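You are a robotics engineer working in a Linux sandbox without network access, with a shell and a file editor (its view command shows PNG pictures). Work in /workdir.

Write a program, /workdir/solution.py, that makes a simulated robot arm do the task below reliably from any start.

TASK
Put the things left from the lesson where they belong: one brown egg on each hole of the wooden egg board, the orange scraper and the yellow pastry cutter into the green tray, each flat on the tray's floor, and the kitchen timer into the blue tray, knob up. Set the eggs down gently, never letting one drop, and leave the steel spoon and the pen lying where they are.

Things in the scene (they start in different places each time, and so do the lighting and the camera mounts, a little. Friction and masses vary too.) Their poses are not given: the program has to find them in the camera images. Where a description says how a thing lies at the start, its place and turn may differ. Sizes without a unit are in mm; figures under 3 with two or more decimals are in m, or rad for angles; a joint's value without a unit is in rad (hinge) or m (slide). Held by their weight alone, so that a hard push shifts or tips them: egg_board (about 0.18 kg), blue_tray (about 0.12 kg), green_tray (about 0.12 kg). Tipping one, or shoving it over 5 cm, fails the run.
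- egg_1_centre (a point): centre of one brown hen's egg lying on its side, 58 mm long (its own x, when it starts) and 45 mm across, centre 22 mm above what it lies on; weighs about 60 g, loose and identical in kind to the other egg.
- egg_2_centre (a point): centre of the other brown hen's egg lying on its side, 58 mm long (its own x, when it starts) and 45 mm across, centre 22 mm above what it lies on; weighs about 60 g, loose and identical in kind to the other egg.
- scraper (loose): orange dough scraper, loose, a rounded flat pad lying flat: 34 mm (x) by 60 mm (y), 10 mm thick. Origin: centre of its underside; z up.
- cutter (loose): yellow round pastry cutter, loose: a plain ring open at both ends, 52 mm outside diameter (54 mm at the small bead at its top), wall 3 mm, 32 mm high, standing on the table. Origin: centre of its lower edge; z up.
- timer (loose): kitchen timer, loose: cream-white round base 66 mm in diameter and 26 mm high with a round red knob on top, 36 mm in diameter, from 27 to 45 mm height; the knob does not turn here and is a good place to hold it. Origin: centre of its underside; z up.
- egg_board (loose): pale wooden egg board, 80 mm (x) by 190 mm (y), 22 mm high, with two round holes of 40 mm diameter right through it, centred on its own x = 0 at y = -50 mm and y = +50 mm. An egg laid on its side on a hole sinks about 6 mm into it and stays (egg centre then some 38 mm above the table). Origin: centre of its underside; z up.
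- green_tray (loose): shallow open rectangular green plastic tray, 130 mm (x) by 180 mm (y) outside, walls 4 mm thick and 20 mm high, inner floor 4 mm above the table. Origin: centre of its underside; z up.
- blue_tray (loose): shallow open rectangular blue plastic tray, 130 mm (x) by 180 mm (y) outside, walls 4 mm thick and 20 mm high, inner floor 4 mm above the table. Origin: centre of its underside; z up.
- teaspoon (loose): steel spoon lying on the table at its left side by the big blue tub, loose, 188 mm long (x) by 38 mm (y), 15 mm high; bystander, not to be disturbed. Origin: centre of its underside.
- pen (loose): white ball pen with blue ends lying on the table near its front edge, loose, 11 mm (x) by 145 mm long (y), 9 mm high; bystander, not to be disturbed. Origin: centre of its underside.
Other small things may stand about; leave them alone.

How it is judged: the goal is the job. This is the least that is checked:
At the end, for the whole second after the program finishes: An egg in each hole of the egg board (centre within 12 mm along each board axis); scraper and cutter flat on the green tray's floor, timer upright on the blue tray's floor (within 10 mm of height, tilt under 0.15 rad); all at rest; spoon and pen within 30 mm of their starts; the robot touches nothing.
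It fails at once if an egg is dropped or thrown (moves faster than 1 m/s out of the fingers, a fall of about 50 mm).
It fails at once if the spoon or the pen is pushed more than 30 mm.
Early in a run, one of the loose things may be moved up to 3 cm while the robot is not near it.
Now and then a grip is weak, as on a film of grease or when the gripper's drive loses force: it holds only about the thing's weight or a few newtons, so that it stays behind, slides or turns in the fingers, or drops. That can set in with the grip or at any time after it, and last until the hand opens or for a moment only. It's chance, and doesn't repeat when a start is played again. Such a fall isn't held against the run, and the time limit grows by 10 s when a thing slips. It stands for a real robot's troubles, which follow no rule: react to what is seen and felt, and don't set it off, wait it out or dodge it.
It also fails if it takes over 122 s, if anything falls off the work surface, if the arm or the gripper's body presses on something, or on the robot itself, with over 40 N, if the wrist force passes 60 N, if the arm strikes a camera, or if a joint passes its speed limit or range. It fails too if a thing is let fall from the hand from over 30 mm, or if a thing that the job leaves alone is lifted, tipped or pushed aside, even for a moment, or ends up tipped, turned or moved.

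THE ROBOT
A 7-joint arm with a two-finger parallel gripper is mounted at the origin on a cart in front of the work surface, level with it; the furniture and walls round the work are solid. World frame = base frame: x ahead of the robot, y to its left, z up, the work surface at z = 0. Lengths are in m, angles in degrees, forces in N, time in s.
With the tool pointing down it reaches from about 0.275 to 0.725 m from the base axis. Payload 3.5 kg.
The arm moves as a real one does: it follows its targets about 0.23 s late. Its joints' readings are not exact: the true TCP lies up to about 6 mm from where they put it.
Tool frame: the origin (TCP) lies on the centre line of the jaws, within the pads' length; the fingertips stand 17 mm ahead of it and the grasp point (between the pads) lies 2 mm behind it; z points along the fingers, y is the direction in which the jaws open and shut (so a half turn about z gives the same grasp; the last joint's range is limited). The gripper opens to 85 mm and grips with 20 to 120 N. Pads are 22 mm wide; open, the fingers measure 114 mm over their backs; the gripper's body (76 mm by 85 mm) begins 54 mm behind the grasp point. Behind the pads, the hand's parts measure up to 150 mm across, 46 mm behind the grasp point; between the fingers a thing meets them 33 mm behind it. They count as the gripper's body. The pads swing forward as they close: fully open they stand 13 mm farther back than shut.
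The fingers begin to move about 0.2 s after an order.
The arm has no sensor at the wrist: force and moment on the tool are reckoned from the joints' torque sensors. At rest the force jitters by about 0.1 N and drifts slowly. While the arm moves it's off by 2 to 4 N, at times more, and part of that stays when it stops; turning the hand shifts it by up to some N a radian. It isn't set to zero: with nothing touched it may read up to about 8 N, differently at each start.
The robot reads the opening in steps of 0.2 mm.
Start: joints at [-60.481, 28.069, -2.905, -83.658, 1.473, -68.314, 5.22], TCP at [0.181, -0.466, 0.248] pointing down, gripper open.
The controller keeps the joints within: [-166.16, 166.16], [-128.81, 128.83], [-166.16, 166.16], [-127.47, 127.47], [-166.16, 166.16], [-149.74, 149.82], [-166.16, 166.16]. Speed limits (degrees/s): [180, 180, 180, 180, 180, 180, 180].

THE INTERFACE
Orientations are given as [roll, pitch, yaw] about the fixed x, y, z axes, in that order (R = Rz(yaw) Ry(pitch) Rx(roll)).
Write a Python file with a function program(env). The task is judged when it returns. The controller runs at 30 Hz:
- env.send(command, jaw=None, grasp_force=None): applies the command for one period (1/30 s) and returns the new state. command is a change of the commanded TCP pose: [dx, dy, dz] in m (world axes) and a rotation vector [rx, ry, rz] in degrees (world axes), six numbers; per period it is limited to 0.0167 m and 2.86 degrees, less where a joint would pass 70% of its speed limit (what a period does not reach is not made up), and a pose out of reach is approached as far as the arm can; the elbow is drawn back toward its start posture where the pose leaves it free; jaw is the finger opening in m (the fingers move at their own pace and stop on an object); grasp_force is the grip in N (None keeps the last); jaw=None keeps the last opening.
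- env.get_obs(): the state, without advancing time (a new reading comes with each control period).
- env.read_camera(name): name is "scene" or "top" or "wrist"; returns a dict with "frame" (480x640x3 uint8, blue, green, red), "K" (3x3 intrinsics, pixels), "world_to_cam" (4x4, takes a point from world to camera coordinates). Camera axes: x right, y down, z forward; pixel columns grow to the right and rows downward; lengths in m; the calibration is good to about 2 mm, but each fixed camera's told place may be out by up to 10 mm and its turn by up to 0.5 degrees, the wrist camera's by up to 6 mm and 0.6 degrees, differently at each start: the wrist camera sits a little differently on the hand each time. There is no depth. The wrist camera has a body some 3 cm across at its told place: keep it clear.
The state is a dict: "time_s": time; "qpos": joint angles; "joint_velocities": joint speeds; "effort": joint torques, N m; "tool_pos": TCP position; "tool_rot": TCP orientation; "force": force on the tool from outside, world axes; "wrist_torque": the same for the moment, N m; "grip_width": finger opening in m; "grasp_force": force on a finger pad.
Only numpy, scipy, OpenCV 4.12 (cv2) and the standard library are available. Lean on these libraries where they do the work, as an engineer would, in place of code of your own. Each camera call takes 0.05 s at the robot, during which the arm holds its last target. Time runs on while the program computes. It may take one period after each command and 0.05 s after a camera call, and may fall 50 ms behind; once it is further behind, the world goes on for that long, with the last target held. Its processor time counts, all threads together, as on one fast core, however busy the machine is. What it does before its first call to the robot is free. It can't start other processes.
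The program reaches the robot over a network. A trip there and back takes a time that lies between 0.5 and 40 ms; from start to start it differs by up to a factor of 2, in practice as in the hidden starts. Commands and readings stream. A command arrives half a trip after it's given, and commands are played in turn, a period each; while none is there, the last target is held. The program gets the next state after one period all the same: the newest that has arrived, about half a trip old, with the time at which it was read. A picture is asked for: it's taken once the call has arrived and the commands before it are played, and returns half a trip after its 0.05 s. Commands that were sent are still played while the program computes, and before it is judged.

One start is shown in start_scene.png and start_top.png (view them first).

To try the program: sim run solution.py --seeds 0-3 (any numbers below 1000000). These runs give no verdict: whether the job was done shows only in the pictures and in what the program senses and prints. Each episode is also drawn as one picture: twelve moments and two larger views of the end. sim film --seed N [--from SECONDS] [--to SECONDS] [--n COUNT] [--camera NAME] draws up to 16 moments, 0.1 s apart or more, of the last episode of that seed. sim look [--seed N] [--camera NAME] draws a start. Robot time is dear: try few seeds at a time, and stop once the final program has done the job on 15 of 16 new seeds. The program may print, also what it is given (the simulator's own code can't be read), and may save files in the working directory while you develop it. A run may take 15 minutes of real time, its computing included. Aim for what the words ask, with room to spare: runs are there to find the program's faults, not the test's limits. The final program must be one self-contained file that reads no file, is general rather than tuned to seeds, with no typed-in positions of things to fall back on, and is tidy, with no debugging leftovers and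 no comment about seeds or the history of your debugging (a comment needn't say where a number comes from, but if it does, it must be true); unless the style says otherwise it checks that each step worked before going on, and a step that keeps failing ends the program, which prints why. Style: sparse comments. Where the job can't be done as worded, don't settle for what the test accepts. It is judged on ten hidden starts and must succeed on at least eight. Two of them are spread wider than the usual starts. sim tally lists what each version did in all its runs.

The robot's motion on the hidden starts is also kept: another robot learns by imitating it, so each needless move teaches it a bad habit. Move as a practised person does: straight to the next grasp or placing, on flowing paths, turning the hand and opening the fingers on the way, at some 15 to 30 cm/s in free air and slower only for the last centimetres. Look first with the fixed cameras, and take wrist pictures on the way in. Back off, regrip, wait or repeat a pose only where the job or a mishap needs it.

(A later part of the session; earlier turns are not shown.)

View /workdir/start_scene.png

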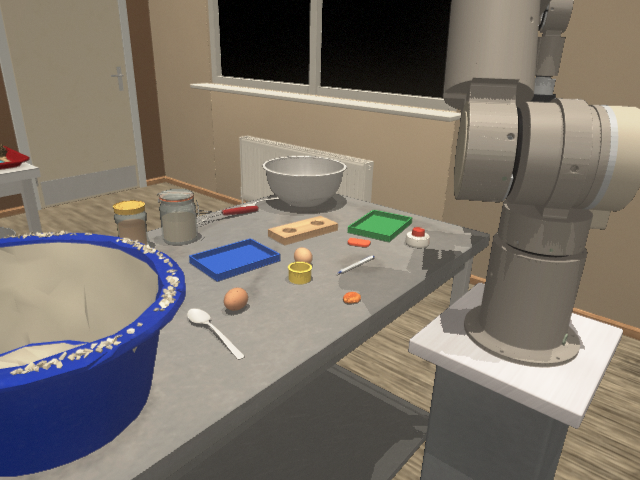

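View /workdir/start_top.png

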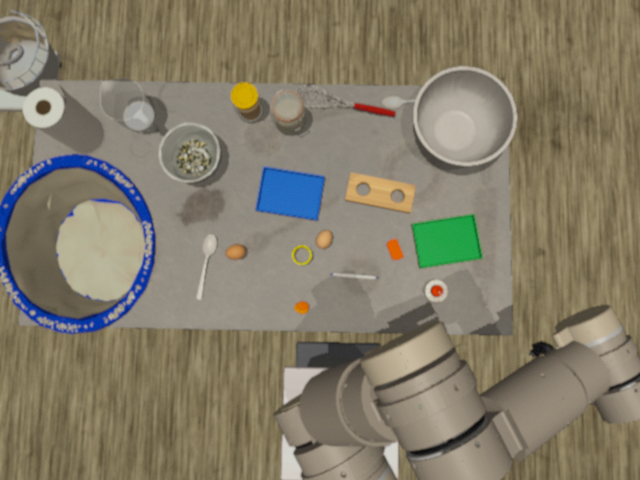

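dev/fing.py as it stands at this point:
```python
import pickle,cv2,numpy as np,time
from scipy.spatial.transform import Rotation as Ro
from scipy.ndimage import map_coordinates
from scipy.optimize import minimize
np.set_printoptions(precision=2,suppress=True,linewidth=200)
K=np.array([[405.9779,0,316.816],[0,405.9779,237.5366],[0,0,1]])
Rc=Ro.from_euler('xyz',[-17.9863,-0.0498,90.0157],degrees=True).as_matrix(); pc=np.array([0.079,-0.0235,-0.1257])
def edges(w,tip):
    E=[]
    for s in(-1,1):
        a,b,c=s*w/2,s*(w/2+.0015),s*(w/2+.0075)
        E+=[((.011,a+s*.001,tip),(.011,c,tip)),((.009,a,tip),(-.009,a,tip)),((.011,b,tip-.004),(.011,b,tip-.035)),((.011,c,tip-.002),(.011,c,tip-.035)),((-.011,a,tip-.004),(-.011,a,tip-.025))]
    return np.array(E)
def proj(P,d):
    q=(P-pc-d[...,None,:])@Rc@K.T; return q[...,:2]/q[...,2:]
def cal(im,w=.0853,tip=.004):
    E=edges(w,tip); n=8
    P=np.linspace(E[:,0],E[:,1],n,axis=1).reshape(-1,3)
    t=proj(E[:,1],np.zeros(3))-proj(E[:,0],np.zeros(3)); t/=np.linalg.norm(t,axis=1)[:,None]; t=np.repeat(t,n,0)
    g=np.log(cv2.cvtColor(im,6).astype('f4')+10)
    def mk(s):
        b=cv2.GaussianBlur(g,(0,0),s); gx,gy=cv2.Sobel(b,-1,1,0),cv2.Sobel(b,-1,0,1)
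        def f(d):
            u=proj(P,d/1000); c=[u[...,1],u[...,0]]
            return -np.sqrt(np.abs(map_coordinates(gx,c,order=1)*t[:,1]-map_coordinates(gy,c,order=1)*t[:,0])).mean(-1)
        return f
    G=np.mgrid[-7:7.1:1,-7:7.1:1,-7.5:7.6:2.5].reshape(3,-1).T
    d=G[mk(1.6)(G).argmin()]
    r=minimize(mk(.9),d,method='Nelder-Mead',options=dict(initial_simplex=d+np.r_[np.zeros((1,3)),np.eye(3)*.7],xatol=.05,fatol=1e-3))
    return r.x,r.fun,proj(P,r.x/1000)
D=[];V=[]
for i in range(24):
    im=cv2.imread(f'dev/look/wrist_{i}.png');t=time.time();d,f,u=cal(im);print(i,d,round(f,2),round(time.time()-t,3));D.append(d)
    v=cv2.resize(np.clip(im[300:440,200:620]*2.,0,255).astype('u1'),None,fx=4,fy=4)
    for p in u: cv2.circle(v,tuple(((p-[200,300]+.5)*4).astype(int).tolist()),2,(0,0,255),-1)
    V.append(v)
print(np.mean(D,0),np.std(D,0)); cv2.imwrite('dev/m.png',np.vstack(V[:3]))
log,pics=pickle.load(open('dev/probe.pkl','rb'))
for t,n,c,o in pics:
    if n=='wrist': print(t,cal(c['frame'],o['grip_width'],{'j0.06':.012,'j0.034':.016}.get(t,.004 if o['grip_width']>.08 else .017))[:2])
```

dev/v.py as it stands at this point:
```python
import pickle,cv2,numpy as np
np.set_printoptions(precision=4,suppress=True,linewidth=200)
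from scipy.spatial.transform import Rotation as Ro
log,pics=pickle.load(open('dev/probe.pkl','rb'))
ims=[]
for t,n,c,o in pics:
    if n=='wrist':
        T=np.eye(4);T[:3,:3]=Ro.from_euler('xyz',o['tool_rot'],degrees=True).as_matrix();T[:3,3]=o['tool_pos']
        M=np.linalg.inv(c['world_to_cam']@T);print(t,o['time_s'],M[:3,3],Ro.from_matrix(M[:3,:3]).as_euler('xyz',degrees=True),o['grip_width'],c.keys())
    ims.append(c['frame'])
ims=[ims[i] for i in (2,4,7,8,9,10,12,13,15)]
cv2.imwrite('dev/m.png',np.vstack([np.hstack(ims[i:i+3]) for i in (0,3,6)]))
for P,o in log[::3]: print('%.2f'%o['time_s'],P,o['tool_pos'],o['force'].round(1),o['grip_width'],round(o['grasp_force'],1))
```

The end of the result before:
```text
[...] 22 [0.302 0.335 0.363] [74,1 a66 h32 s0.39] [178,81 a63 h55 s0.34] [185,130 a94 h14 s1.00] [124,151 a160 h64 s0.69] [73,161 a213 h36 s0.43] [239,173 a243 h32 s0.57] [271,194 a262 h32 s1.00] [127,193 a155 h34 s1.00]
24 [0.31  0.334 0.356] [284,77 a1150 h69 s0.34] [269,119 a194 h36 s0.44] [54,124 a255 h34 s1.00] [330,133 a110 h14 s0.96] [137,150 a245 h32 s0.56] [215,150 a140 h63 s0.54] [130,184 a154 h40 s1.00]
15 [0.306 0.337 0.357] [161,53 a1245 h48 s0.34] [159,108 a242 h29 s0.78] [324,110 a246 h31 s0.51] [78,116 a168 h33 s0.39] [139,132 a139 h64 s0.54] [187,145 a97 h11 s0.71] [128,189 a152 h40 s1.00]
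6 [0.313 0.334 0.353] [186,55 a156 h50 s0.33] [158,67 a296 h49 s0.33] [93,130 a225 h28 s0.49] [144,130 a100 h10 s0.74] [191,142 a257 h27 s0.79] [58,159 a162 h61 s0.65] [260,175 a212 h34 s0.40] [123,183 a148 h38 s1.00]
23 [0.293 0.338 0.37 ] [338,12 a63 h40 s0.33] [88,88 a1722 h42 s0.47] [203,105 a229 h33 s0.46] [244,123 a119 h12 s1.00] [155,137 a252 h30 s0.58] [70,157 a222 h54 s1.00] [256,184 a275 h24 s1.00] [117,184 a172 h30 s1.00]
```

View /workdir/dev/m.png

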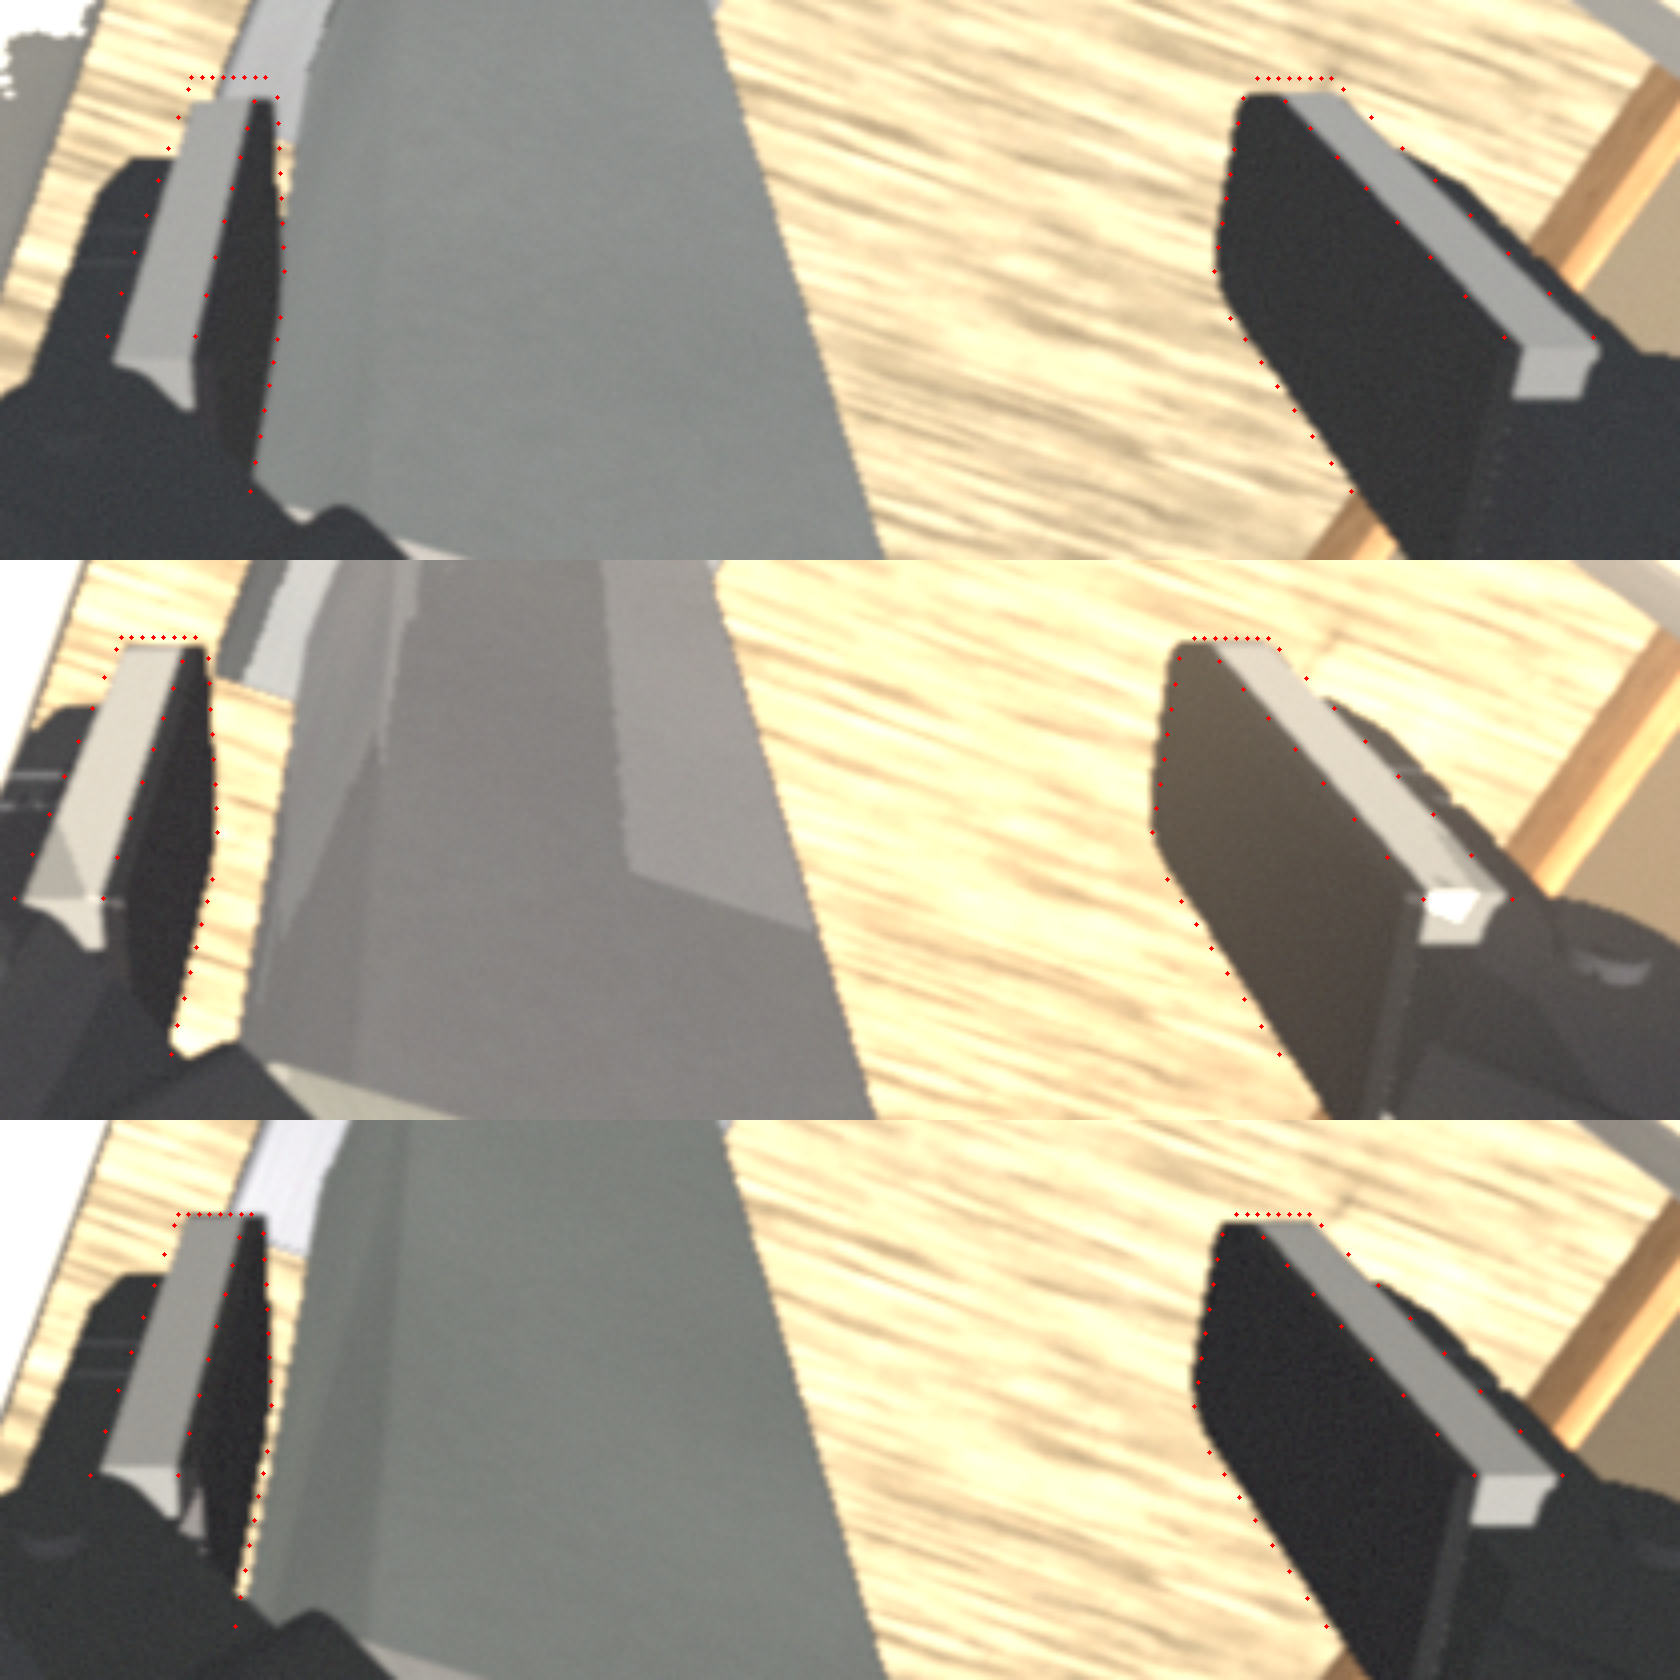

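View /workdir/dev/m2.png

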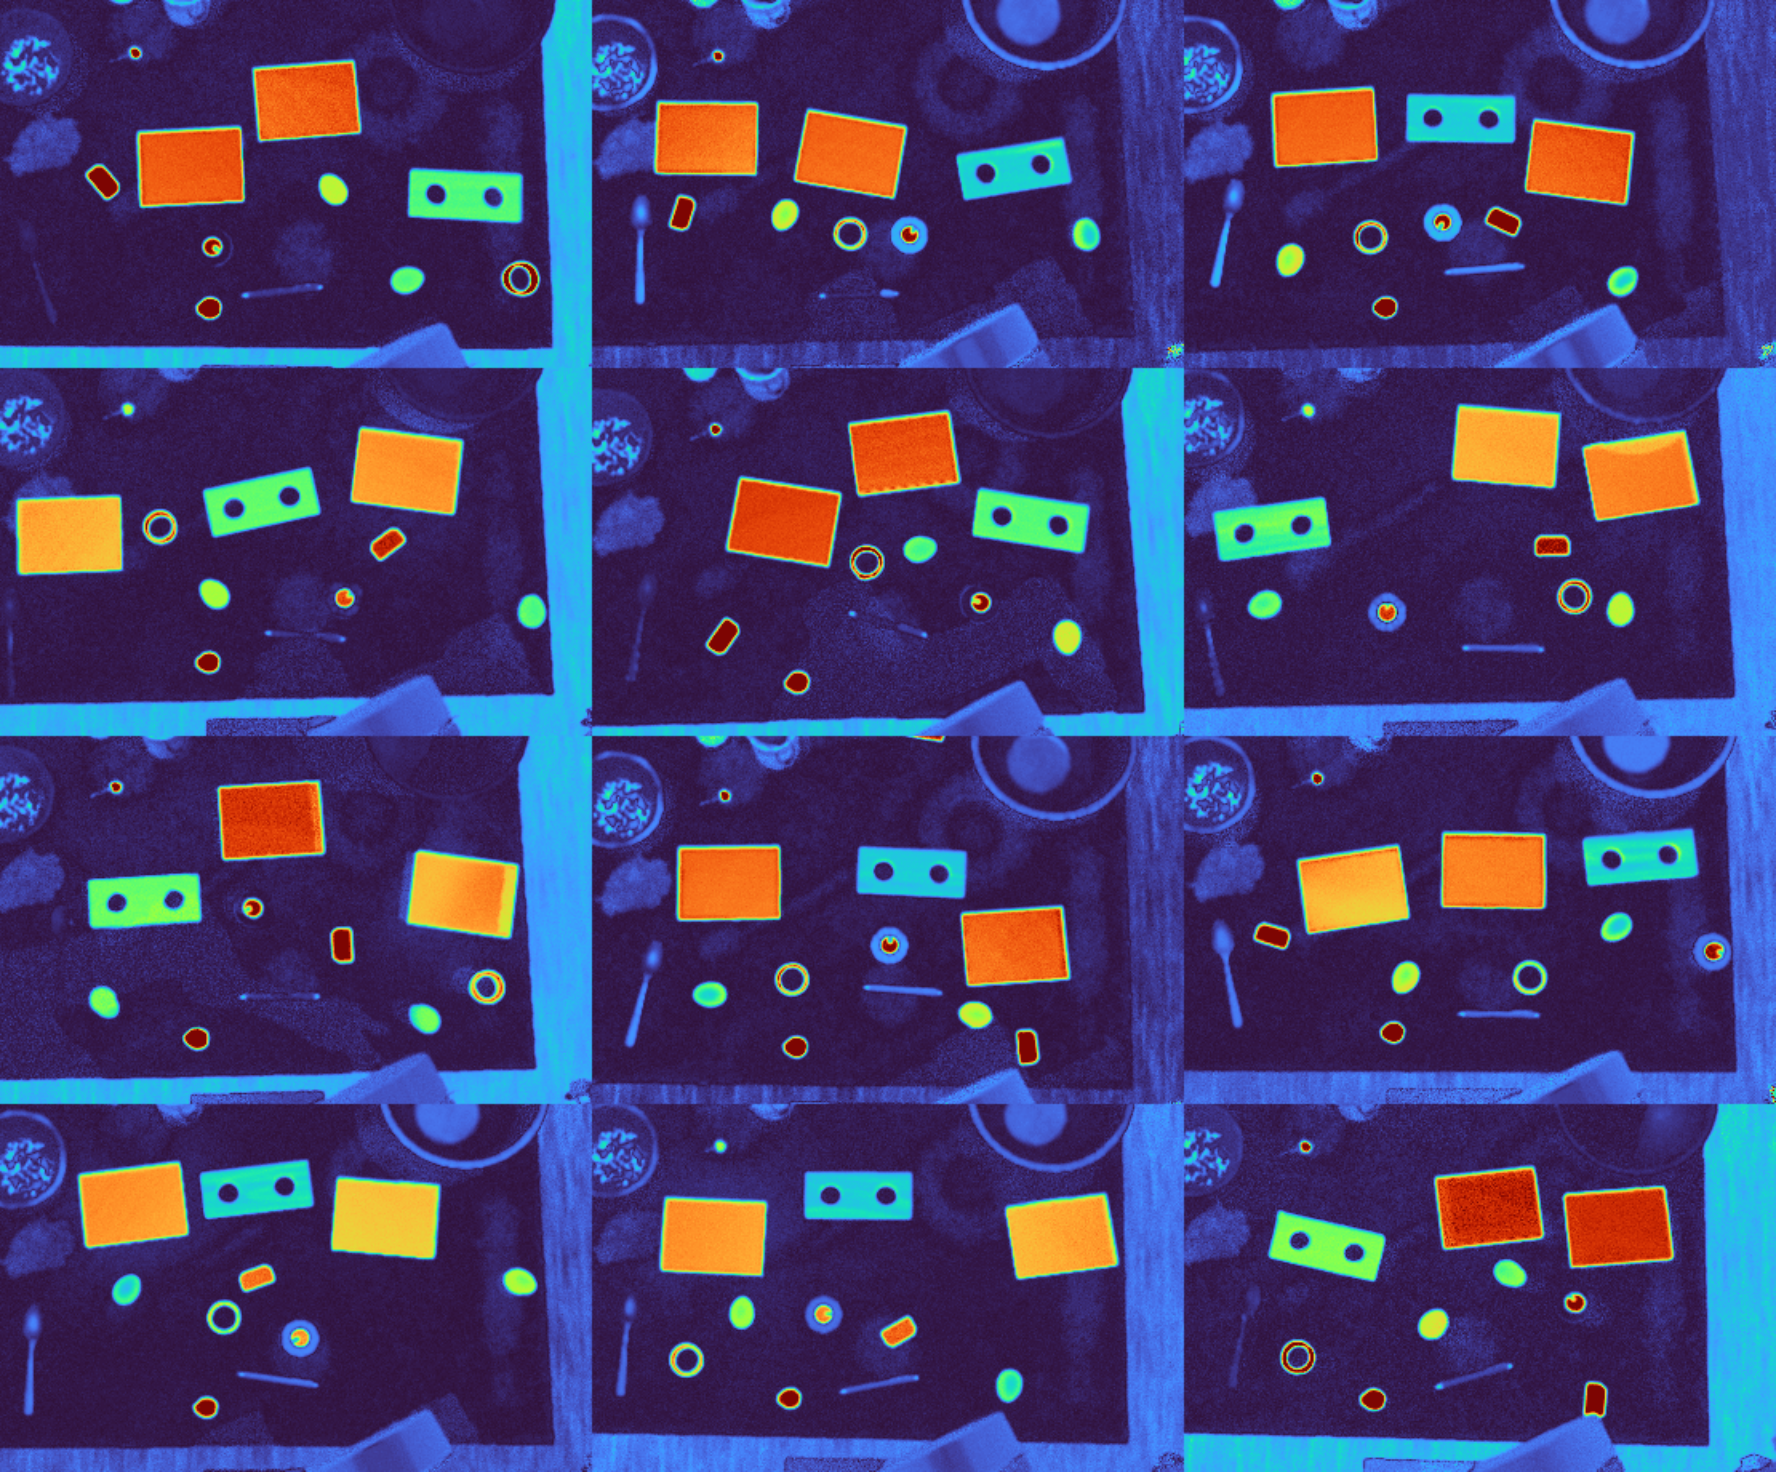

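```bash
cd /workdir; cat > dev/fing2.py <<'E'
import pickle,cv2,numpy as np,time
from scipy.spatial.transform import Rotation as Ro
from scipy.ndimage import map_coordinates
from scipy.optimize import minimize
np.set_printoptions(precision=2,suppress=True,linewidth=200)
K=np.array([[405.9779,0,316.816],[0,405.9779,237.5366],[0,0,1]])
Rc=Ro.from_euler('xyz',[-17.9863,-0.0498,90.0157],degrees=True).as_matrix(); pc=np.array([79,-23.5,-125.7])
def edges(g,w=85.3,tip=4):
    E=[];xs,xf,b_,c_,L=g
    for s in(-1,1):
        a,b,c=s*w/2,s*(w/2+b_),s*(w/2+c_)
        E+=[((xs,a+s,tip),(xs,c-s*.5,tip)),((8,a,tip),(-8,a,tip)),((xs,b,tip-3),(xs,b,tip-34)),((xs,c,tip-2),(xs,c,tip-34)),((-xf,a,tip-5),(-xf,a,tip-25)),((xs,b+s*.5,tip-L),(xs,c-s*.5,tip-L))]
    return np.array(E)
def proj(P,d):
    q=(P-pc-d[...,None,:3])@Rc
    if d.shape[-1]>3: q=q@Ro.from_rotvec([0,0,d[3]/100]).as_matrix()
    q=q@K.T; return q[...,:2]/q[...,2:]
def grads(im,s):
    b=cv2.GaussianBlur(np.sqrt(cv2.cvtColor(im,6).astype('f4')),(0,0),s); return cv2.Sobel(b,-1,1,0),cv2.Sobel(b,-1,0,1)
def score(d,E,G):
    n=10;P=np.linspace(E[:,0],E[:,1],n,axis=1).reshape(-1,3)
    t=proj(E[:,1],np.zeros(3))-proj(E[:,0],np.zeros(3)); t/=np.linalg.norm(t,axis=1)[:,None]; t=np.repeat(t,n,0)
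    u=proj(P,d); c=[u[...,1],u[...,0]]
    return -np.sqrt(np.abs(map_coordinates(G[0],c,order=1)*t[:,1]-map_coordinates(G[1],c,order=1)*t[:,0])).mean(-1)
def nm(f,x,s=.6): return minimize(f,x,method='Nelder-Mead',options=dict(initial_simplex=x+np.r_[np.zeros((1,len(x))),np.eye(len(x))*s],xatol=.03,fatol=1e-3))
GR=np.mgrid[-7:7.1:1,-7:7.1:1,-7.5:7.6:1.5].reshape(3,-1).T
def cal(im,E):
    d=np.r_[GR[score(GR,E,grads(im,1.6)).argmin()],0];G=grads(im,.9); r=nm(lambda d:score(d,E,G),d); r=nm(lambda d:score(d,E,G),r.x); return r.x,r.fun
ims=[cv2.imread(f'dev/look/wrist_{i}.png') for i in range(24)];Gs=[grads(i,.9) for i in ims]
g=np.array([10.5,10.5,2.2,7.2,37])
for it in range(7):
    R=[cal(i,edges(g)) for i in ims]; D=np.array([r[0] for r in R])
    r=nm(lambda x:np.mean([score(d+np.r_[x[5:],0],edges(x[:5]),G) for d,G in zip(D,Gs)]),np.r_[g,0,0,0]); g=r.x[:5]; print(r.x,r.fun,D.mean(0),D.std(0))
print(np.c_[D,[r[1] for r in R]])
V=[]
for im,d in zip(ims[:3],D):
    E=edges(g);u=proj(np.linspace(E[:,0],E[:,1],8,axis=1).reshape(-1,3),d)
    v=cv2.resize(np.clip(im[300:440,200:620]*2.,0,255).astype('u1'),None,fx=4,fy=4)
    for p in u: cv2.circle(v,tuple(((p-[200,300]+.5)*4).astype(int).tolist()),2,(0,0,255),-1)
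    V.append(v)
cv2.imwrite('dev/m.png',np.vstack(V[:2]))
log,pics=pickle.load(open('dev/probe.pkl','rb'))
for t,n,c,o in pics:
    if n=='wrist' and o['grip_width']>.08: d=cal(c['frame'],edges(g));print(t,d)
    elif n=='wrist':
        G=grads(c['frame'],.9); print(t,min((score(d[0],edges(g,o['grip_width']*1000+dw,tip),G),tip,dw) for tip in np.arange(6,22,.2) for dw in np.arange(-3,3,.2)))
# lag model
from scipy.signal import lfilter
L=log[66:126]+log[216:290]
t=np.array([o['time_s'] for _,o in log]);C=np.array([p for p,_ in log]);A=np.array([o['tool_pos'] for _,o in log])
tt=np.arange(0,11,.002);Ci=C[np.clip(np.searchsorted(t,tt,side='right')-1,0,None)]
best=[]
for dl in np.arange(0,.25,.01):
  for tau in np.arange(.02,.2,.01):
    a=.002/tau;y=lfilter([a],[1,a-1],Ci-Ci[0],axis=0)+Ci[0];k=t<10.9
    e=A[k]-np.array([np.interp(t[k]-dl,tt,y[:,j]) for j in range(3)]).T;best.append((e.std(0).sum(),dl,tau,e.mean(0)*1e3,e.std(0)*1e3))
print(min(best,key=lambda b:b[0]))
E
python3 dev/fing2.py
```

View /workdir/dev/m.png

```text
[10.6   9.92  2.15  7.41 34.86  0.26 -0.    0.03] -2.591182476453248 [1.51 0.26 2.94 0.29] [2.36 2.19 2.5  0.45]
[10.61  9.84  2.18  7.45 34.87  0.05 -0.   -0.06] -2.61364219232116 [1.8  0.26 3.06 0.3 ] [2.39 2.14 2.47 0.53]
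[10.64  9.79  2.21  7.45 34.85  0.04 -0.    0.  ] -2.6134537085658 [1.86 0.24 3.01 0.28] [2.38 2.12 2.45 0.52]
[10.62  9.78  2.22  7.48 34.85  0.01 -0.   -0.03] -2.6142092360558475 [1.9  0.24 2.99 0.28] [2.38 2.14 2.47 0.5 ]
[10.62  9.78  2.22  7.48 34.85  0.    0.    0.  ] -2.6142694762508296 [1.91 0.23 2.97 0.28] [2.38 2.14 2.46 0.53]
[10.62  9.78  2.22  7.48 34.85  0.    0.    0.  ] -2.6142694762508296 [1.91 0.23 2.97 0.28] [2.38 2.14 2.46 0.53]
[10.62  9.78  2.22  7.48 34.85  0.    0.    0.  ] -2.6142694762508296 [1.91 0.23 2.97 0.28] [2.38 2.14 2.46 0.53]
[[ 4.79 -1.4   3.19  1.52 -2.26]
 [ 3.46  4.26  2.61  0.74 -2.63]
 [ 5.37 -1.05  1.3  -0.48 -2.73]
 [ 0.85  0.01  4.05  0.78 -2.62]
 [ 0.21  0.27 -3.09  1.14 -2.59]
 [-2.94 -1.53 -1.17 -0.04 -2.81]
 [ 1.07 -1.84  5.63  0.5  -2.55]
 [ 1.17  1.95  3.34  0.92 -2.74]
 [ 2.3   1.83  3.19 -0.5  -2.93]
 [ 0.87 -2.65  3.28 -0.23 -2.35]
 [ 4.83  4.03 -1.15  0.9  -2.66]
 [ 5.63 -1.74  0.46 -0.19 -2.65]
 [-0.9   0.26  4.71  0.04 -2.84]
 [ 1.19 -3.02  4.51  0.1  -2.37]
 [ 4.02 -1.23  2.57  0.77 -2.2 ]
 [-0.06  5.27  4.83  0.05 -2.53]
 [ 4.08  1.01  5.1   0.1  -2.36]
 [-2.64  0.82  5.39 -0.36 -2.75]
 [ 4.53 -0.91  6.14  0.01 -2.54]
 [ 2.74  2.87  1.74 -0.35 -2.72]
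 [ 0.85 -0.22  4.46  0.52 -2.44]
 [-1.01 -0.1   3.43  0.27 -2.93]
 [ 3.24 -0.77 -0.1   0.41 -2.76]
 [ 2.16 -0.58  6.75  0.01 -2.78]]
start (array([ 4.7 , -1.43,  3.14,  1.41]), np.float64(-2.263318410785291))
mv (array([ 4.63, -1.52,  3.25,  1.28]), np.float64(-2.251305824267832))
mv (array([ 4.71, -1.5 ,  3.31,  1.38]), np.float64(-2.256772767078975))
mv (array([ 4.72, -1.45,  3.09,  1.42]), np.float64(-2.4082452138953596))
mv (array([ 4.68, -1.46,  3.15,  1.38]), np.float64(-2.4514248872201536))
a (array([ 4.69, -1.45,  3.14,  1.36]), np.float64(-2.5174249679967127))
b (array([ 4.72, -1.46,  3.13,  1.37]), np.float64(-2.642556491707872))
j0.06 (np.float64(-2.204010056447343), np.float64(12.200000000000006), np.float64(2.6645352591003757e-15))
j0.034 (np.float64(-1.9453893096033734), np.float64(16.000000000000007), np.float64(-0.799999999999998))
j0 (np.float64(-1.5161989576159685), np.float64(17.00000000000001), np.float64(-0.3999999999999977))
low (np.float64(-1.4564605557549515), np.float64(17.00000000000001), np.float64(-0.3999999999999977))
touch (np.float64(-1.4542389942027394), np.float64(17.00000000000001), np.float64(-0.3999999999999977))
(np.float64(0.0017271201422595624), np.float64(0.13), np.float64(0.10999999999999999), array([ 0.38, -2.94,  2.26]), array([0.48, 0.64, 0.61]))
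```

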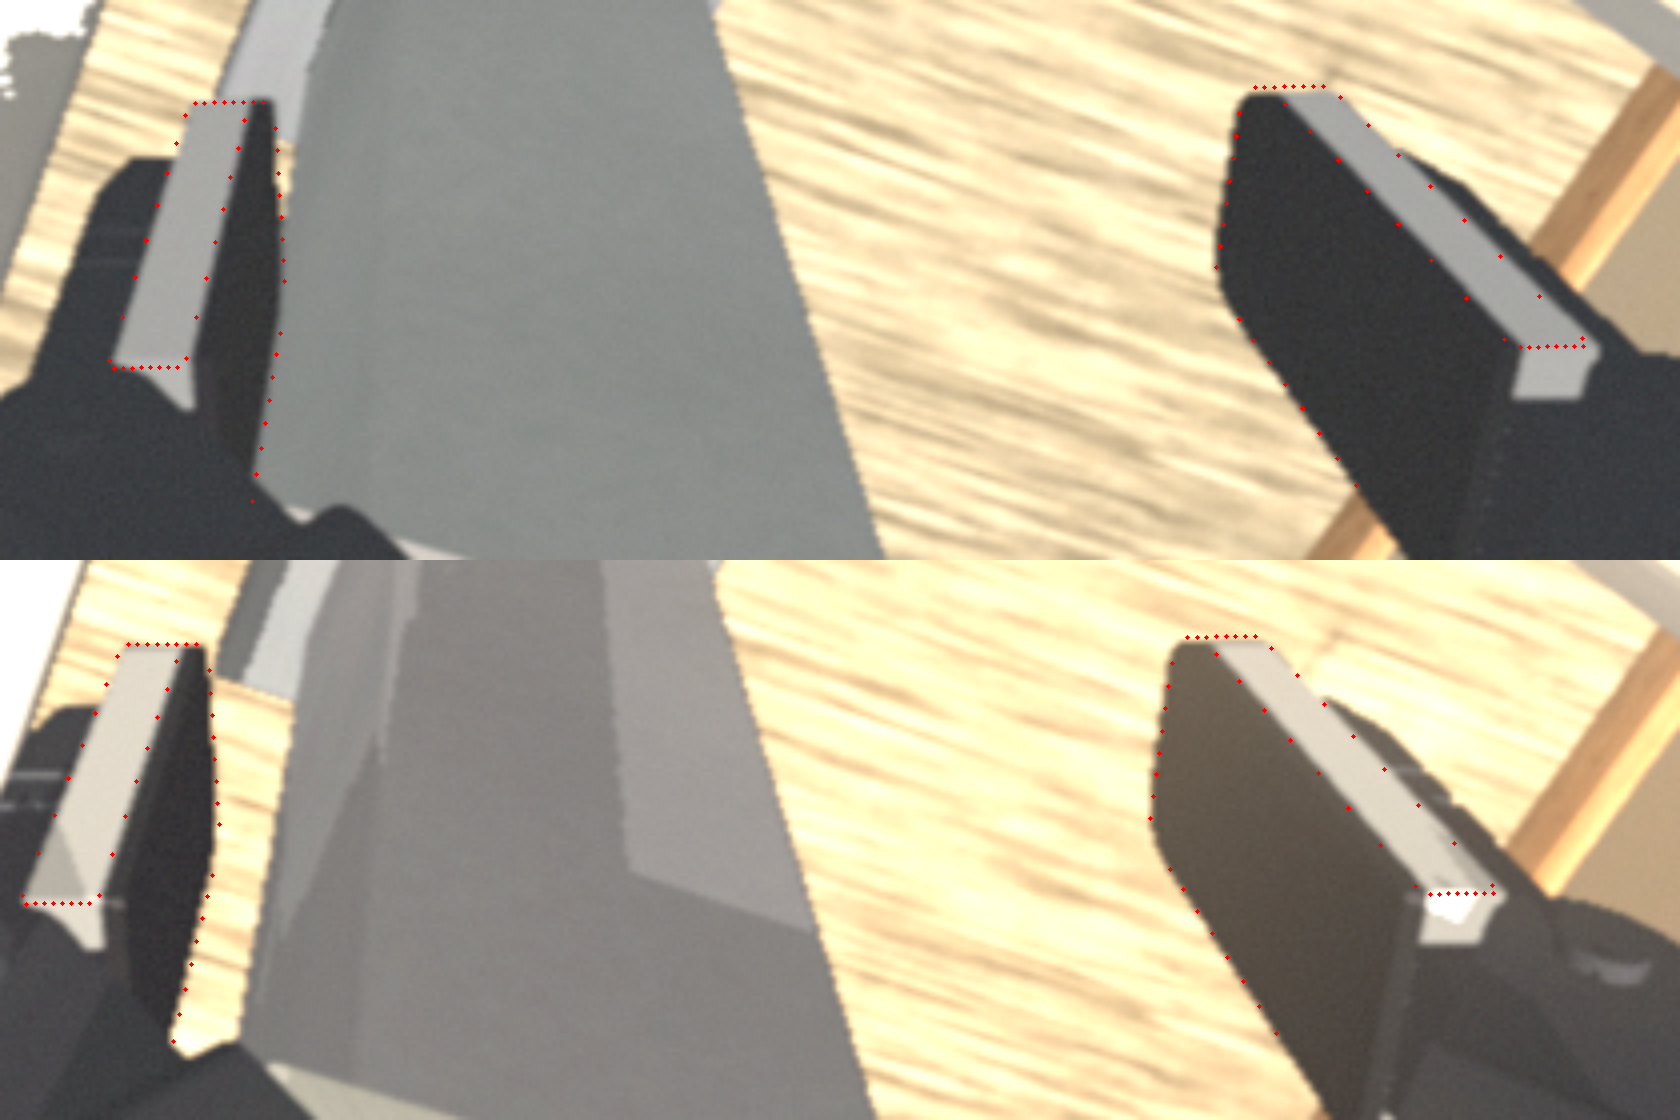

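```bash
cd /workdir; cat > dev/dist.py <<'E'
import pickle,cv2,numpy as np
log,pics=pickle.load(open('dev/probe.pkl','rb'))
P={t:c['frame'].astype('f4') for t,n,c,o in pics if n=='wrist'}
def edge(im,xs,y0,y1,ch=0,T=False):
    s=(im[...,ch]-im[...,2])/(im.max(2)+5)
    if T:s=s.T
    o=[]
    for x in xs:
        c=s[y0:y1,x];k=np.nonzero(c>.3)[0].max();o.append(y0+k+(c[k]-.3)/(c[k]-c[k+1]))
    p=np.c_[xs,o]; p=p[:,::-1] if T else p
    r=[]
    for k in np.arange(-.15,.15,.005):
        q=(p-[316.8,237.5])/406;q=q*(1-k*(q**2).sum(1))[:,None];r.append((np.linalg.svd(q-q.mean(0))[1][1]*406/len(q)**.5,k))
    print(min(r),r[30])
edge(P['low'],np.arange(160,638),40,160);edge(P['touch'],np.arange(160,638),10,160)
edge(P['b'],np.arange(320,638),2,70,1);edge(P['b'],np.arange(3,250),200,280)
E
python3 dev/dist.py
sed -e 's/xs,xf,b_,c_,L=g/xs,xf,b_,c_,L=g[:5];global K1;K1=g[5]\/50/' -e 's/q=q@K.T; return q\[...,:2\]\/q\[...,2:\]/q=q[...,:2]\/q[...,2:];q=q*(1+K1*(q**2).sum(-1,keepdims=True));return q*K[0,0]+K[:2,2]/' -e 's/\[10.5,10.5,2.2,7.2,37\]/[11,10.5,1.6,7.4,36.5,-2.5]/' -e 's/x\[5:\]/x[6:]/; s/x\[:5\]/x[:6]/g' dev/fing2.py | sed '/# lag model/,$d' > dev/fing3.py; python3 dev/fing3.py
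```

View /workdir/dev/m.png

```text
(np.float64(0.1955573851504411), np.float64(1.3877787807814457e-16)) (np.float64(0.1955573851504411), np.float64(1.3877787807814457e-16))
(np.float64(0.1917808577597452), np.float64(1.3877787807814457e-16)) (np.float64(0.1917808577597452), np.float64(1.3877787807814457e-16))
(np.float64(0.4946400992913211), np.float64(0.030000000000000165)) (np.float64(0.5731768607363107), np.float64(1.3877787807814457e-16))
(np.float64(0.06319014730283372), np.float64(0.09500000000000022)) (np.float64(0.06393375229891185), np.float64(1.3877787807814457e-16))
[ 9.84 10.7   2.15  7.4  34.87  0.88  0.34  0.13 -2.25] -2.576614891236222 [1.02 0.31 4.78 0.55] [2.32 2.21 2.55 0.52]
[ 9.81 10.66  2.18  7.42 34.79  0.96  0.02  0.01 -0.04] -2.623019727120132 [1.33 0.38 2.38 0.44] [2.41 2.11 2.45 0.51]
[ 9.78 10.67  2.21  7.45 34.73  1.05  0.02  0.   -0.05] -2.626205110635175 [1.36 0.38 2.31 0.43] [2.4  2.13 2.43 0.52]
[ 9.77 10.67  2.22  7.47 34.67  1.15  0.02  0.01 -0.04] -2.62790448472253 [1.38 0.37 2.22 0.43] [2.4  2.12 2.44 0.51]
[ 9.75 10.68  2.22  7.48 34.64  1.23  0.    0.01 -0.03] -2.628450668402993 [1.4  0.37 2.16 0.43] [2.4  2.12 2.44 0.5 ]
[ 9.77 10.68  2.21  7.46 34.6   1.29  0.03  0.01 -0.01] -2.630507941885529 [1.42 0.39 2.12 0.46] [2.38 2.13 2.44 0.5 ]
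[ 9.79 10.67  2.21  7.46 34.59  1.34  0.03  0.01 -0.02] -2.6311882603786785 [1.45 0.4  2.11 0.47] [2.39 2.12 2.44 0.51]
[[ 4.31 -1.24  2.4   1.69 -2.28]
 [ 2.85  4.32  1.63  0.68 -2.64]
 [ 4.97 -0.79  0.51 -0.17 -2.74]
 [ 0.37  0.19  3.21  0.99 -2.63]
 [-0.34  0.34 -3.87  1.21 -2.6 ]
 [-3.41 -1.39 -1.91  0.14 -2.83]
 [ 0.73 -1.59  4.8   0.84 -2.59]
 [ 0.65  2.12  2.57  1.1  -2.74]
 [ 1.9   2.06  2.41 -0.19 -2.95]
 [ 0.6  -2.37  2.37  0.21 -2.37]
 [ 4.28  4.22 -1.79  1.11 -2.66]
 [ 5.19 -1.59 -0.56 -0.05 -2.65]
 [-1.35  0.53  4.02  0.38 -2.88]
 [ 0.81 -2.82  3.59  0.35 -2.36]
 [ 3.63 -1.04  1.64  0.95 -2.2 ]
 [-0.51  5.5   4.14  0.32 -2.58]
 [ 3.59  1.12  4.14  0.17 -2.37]
 [-3.13  0.94  4.58 -0.24 -2.76]
 [ 4.06 -0.8   5.13  0.12 -2.56]
 [ 2.27  3.    0.95 -0.19 -2.72]
 [ 0.38 -0.03  3.67  0.73 -2.48]
 [-1.58 -0.06  2.3   0.22 -2.99]
 [ 2.78 -0.57 -1.08  0.62 -2.79]
 [ 1.76 -0.38  5.84  0.29 -2.78]]
start (array([ 4.34, -1.22,  2.37,  1.69]), np.float64(-2.2769501189718104))
mv (array([ 4.33, -1.24,  2.37,  1.68]), np.float64(-2.2628022074968603))
mv (array([ 4.34, -1.27,  2.37,  1.65]), np.float64(-2.269797558385421))
mv (array([ 4.27, -1.34,  2.27,  1.54]), np.float64(-2.417833119831266))
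mv (array([ 4.23, -1.32,  2.32,  1.54]), np.float64(-2.46244865127745))
a (array([ 4.22, -1.32,  2.34,  1.5 ]), np.float64(-2.534875288272828))
b (array([ 4.26, -1.31,  2.31,  1.51]), np.float64(-2.6529700225815755))
j0.06 (np.float64(-2.1701438939718467), np.float64(12.200000000000006), np.float64(2.6645352591003757e-15))
j0.034 (np.float64(-1.7935907722197773), np.float64(15.800000000000008), np.float64(-0.5999999999999979))
j0 (np.float64(-1.437957641676448), np.float64(16.60000000000001), np.float64(2.6645352591003757e-15))
low (np.float64(-1.3862187991603407), np.float64(16.80000000000001), np.float64(-0.1999999999999975))
touch (np.float64(-1.3848549359250721), np.float64(16.60000000000001), np.float64(-0.1999999999999975))
```

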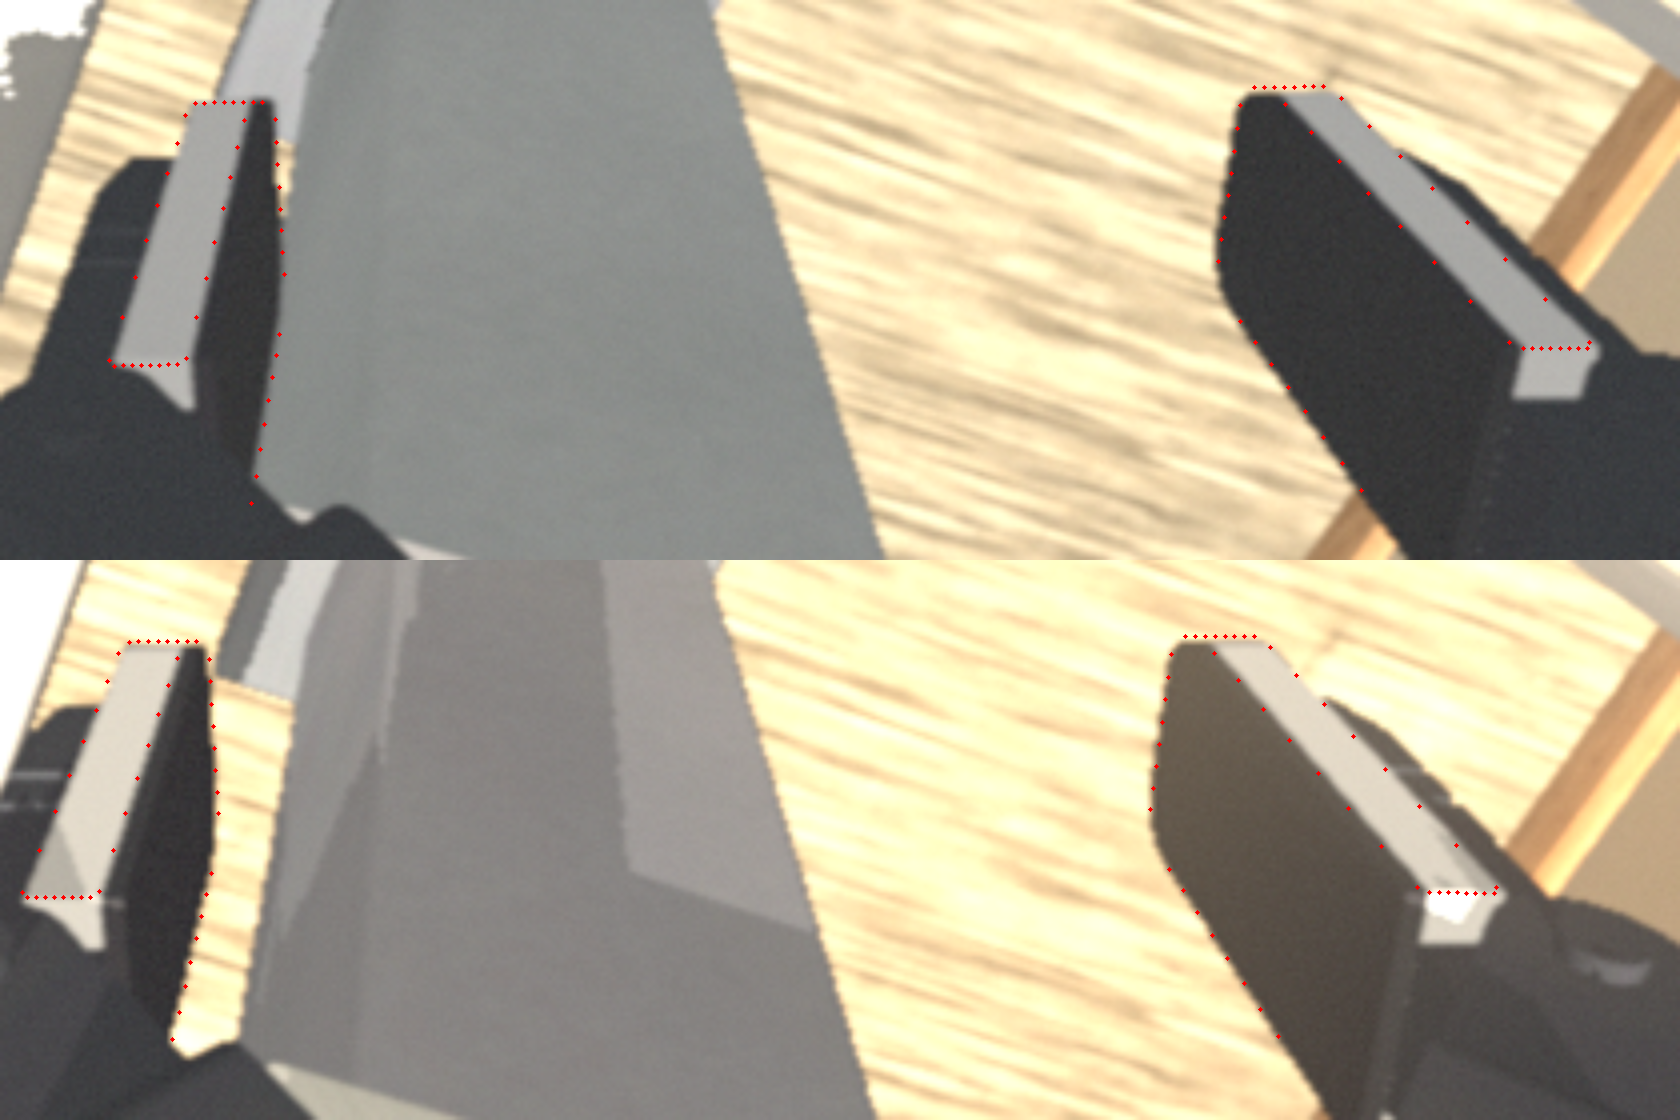

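```bash
cd /workdir; sed -e 's/xs,xf,b_,c_,L=g/xs,xf,b_,c_,L,tp,tq=g/' -e 's/(xs,c,tip-34)/(xs,c+s*tp,tip-34)/; s/(xs,b,tip-34)/(xs,b+s*tq,tip-34)/; s/(-xf,a,tip-25)/(-xf,a+s*tq*.7,tip-25)/' -e 's/\[10.5,10.5,2.2,7.2,37\]/[10.5,10.5,2.1,7.0,35,1,.2]/' -e 's/x\[5:\]/x[7:]/; s/x\[:5\]/x[:7]/g' dev/fing2.py | sed '/# lag model/,$d' > dev/fing3.py; python3 dev/fing3.py
```

```text
[10.63  9.9   2.13  7.33 34.99  0.18  0.1   0.14  0.03  0.  ] -2.611144570771691 [1.73 0.26 2.99 0.35] [2.39 2.14 2.45 0.53]
[10.63  9.89  2.13  7.36 34.98  0.17  0.11  0.   -0.    0.  ] -2.614670135779738 [1.88 0.26 2.96 0.32] [2.38 2.14 2.45 0.51]
[10.63  9.87  2.16  7.36 34.97  0.16  0.09  0.01 -0.   -0.  ] -2.614590791731716 [1.88 0.25 2.95 0.3 ] [2.37 2.15 2.44 0.51]
[10.63  9.86  2.17  7.36 34.94  0.18  0.09  0.    0.    0.02] -2.614674701403556 [1.88 0.24 2.94 0.28] [2.38 2.15 2.44 0.49]
[10.62  9.86  2.17  7.37 34.94  0.18  0.11  0.01 -0.01 -0.02] -2.6154503898056096 [1.9  0.25 2.95 0.31] [2.38 2.14 2.44 0.54]
[10.62  9.86  2.17  7.39 34.92  0.17  0.1   0.01 -0.   -0.  ] -2.615726885815451 [1.9  0.25 2.94 0.3 ] [2.39 2.14 2.45 0.52]
[10.61  9.84  2.17  7.4  34.91  0.18  0.12  0.01  0.   -0.01] -2.6158372848076046 [1.91 0.23 2.92 0.28] [2.39 2.14 2.46 0.5 ]
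[[ 4.73 -1.5   3.04  1.37 -2.26]
 [ 3.4   4.29  2.62  0.75 -2.64]
 [ 5.4  -1.02  1.37 -0.39 -2.73]
 [ 0.84  0.03  4.04  0.82 -2.63]
 [ 0.18  0.2  -3.21  1.04 -2.59]
 [-2.91 -1.5  -1.09  0.05 -2.81]
 [ 1.06 -1.86  5.57  0.47 -2.55]
 [ 1.18  1.97  3.29  0.97 -2.74]
 [ 2.37  1.88  3.2  -0.38 -2.93]
 [ 0.86 -2.66  3.22 -0.24 -2.35]
 [ 4.84  4.05 -1.21  0.92 -2.66]
 [ 5.7  -1.66  0.48 -0.08 -2.65]
 [-0.91  0.26  4.66  0.04 -2.83]
 [ 1.24 -3.07  4.43  0.09 -2.37]
 [ 4.02 -1.21  2.52  0.75 -2.2 ]
 [-0.08  5.28  4.78  0.04 -2.52]
 [ 4.08  1.01  5.04  0.12 -2.37]
 [-2.64  0.81  5.36 -0.36 -2.75]
 [ 4.55 -0.89  6.08  0.04 -2.55]
 [ 2.73  2.86  1.68 -0.37 -2.71]
 [ 0.7  -0.33  4.46  0.34 -2.46]
 [-0.98 -0.09  3.35  0.3  -2.94]
 [ 3.24 -0.71 -0.17  0.47 -2.76]
 [ 2.17 -0.59  6.68  0.03 -2.78]]
start (array([ 4.73, -1.49,  3.03,  1.38]), np.float64(-2.265089008021647))
mv (array([ 4.75, -1.5 ,  3.01,  1.36]), np.float64(-2.2531392307321814))
mv (array([ 4.74, -1.5 ,  3.23,  1.4 ]), np.float64(-2.257950442930546))
mv (array([ 4.74, -1.49,  2.99,  1.41]), np.float64(-2.411462338375251))
mv (array([ 4.68, -1.46,  3.07,  1.38]), np.float64(-2.4528749133679195))
a (array([ 4.61, -1.53,  3.22,  1.24]), np.float64(-2.5216041102078623))
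b (array([ 4.61, -1.53,  3.22,  1.24]), np.float64(-2.6470622598766766))
j0.06 (np.float64(-2.2106853596591303), np.float64(12.000000000000005), np.float64(-0.1999999999999975))
j0.034 (np.float64(-1.9810377984352026), np.float64(16.20000000000001), np.float64(-0.799999999999998))
j0 (np.float64(-1.5329454276574108), np.float64(17.00000000000001), np.float64(-0.3999999999999977))
low (np.float64(-1.4723594052619857), np.float64(17.00000000000001), np.float64(-0.3999999999999977))
touch (np.float64(-1.4742558866312996), np.float64(17.00000000000001), np.float64(-0.3999999999999977))
```

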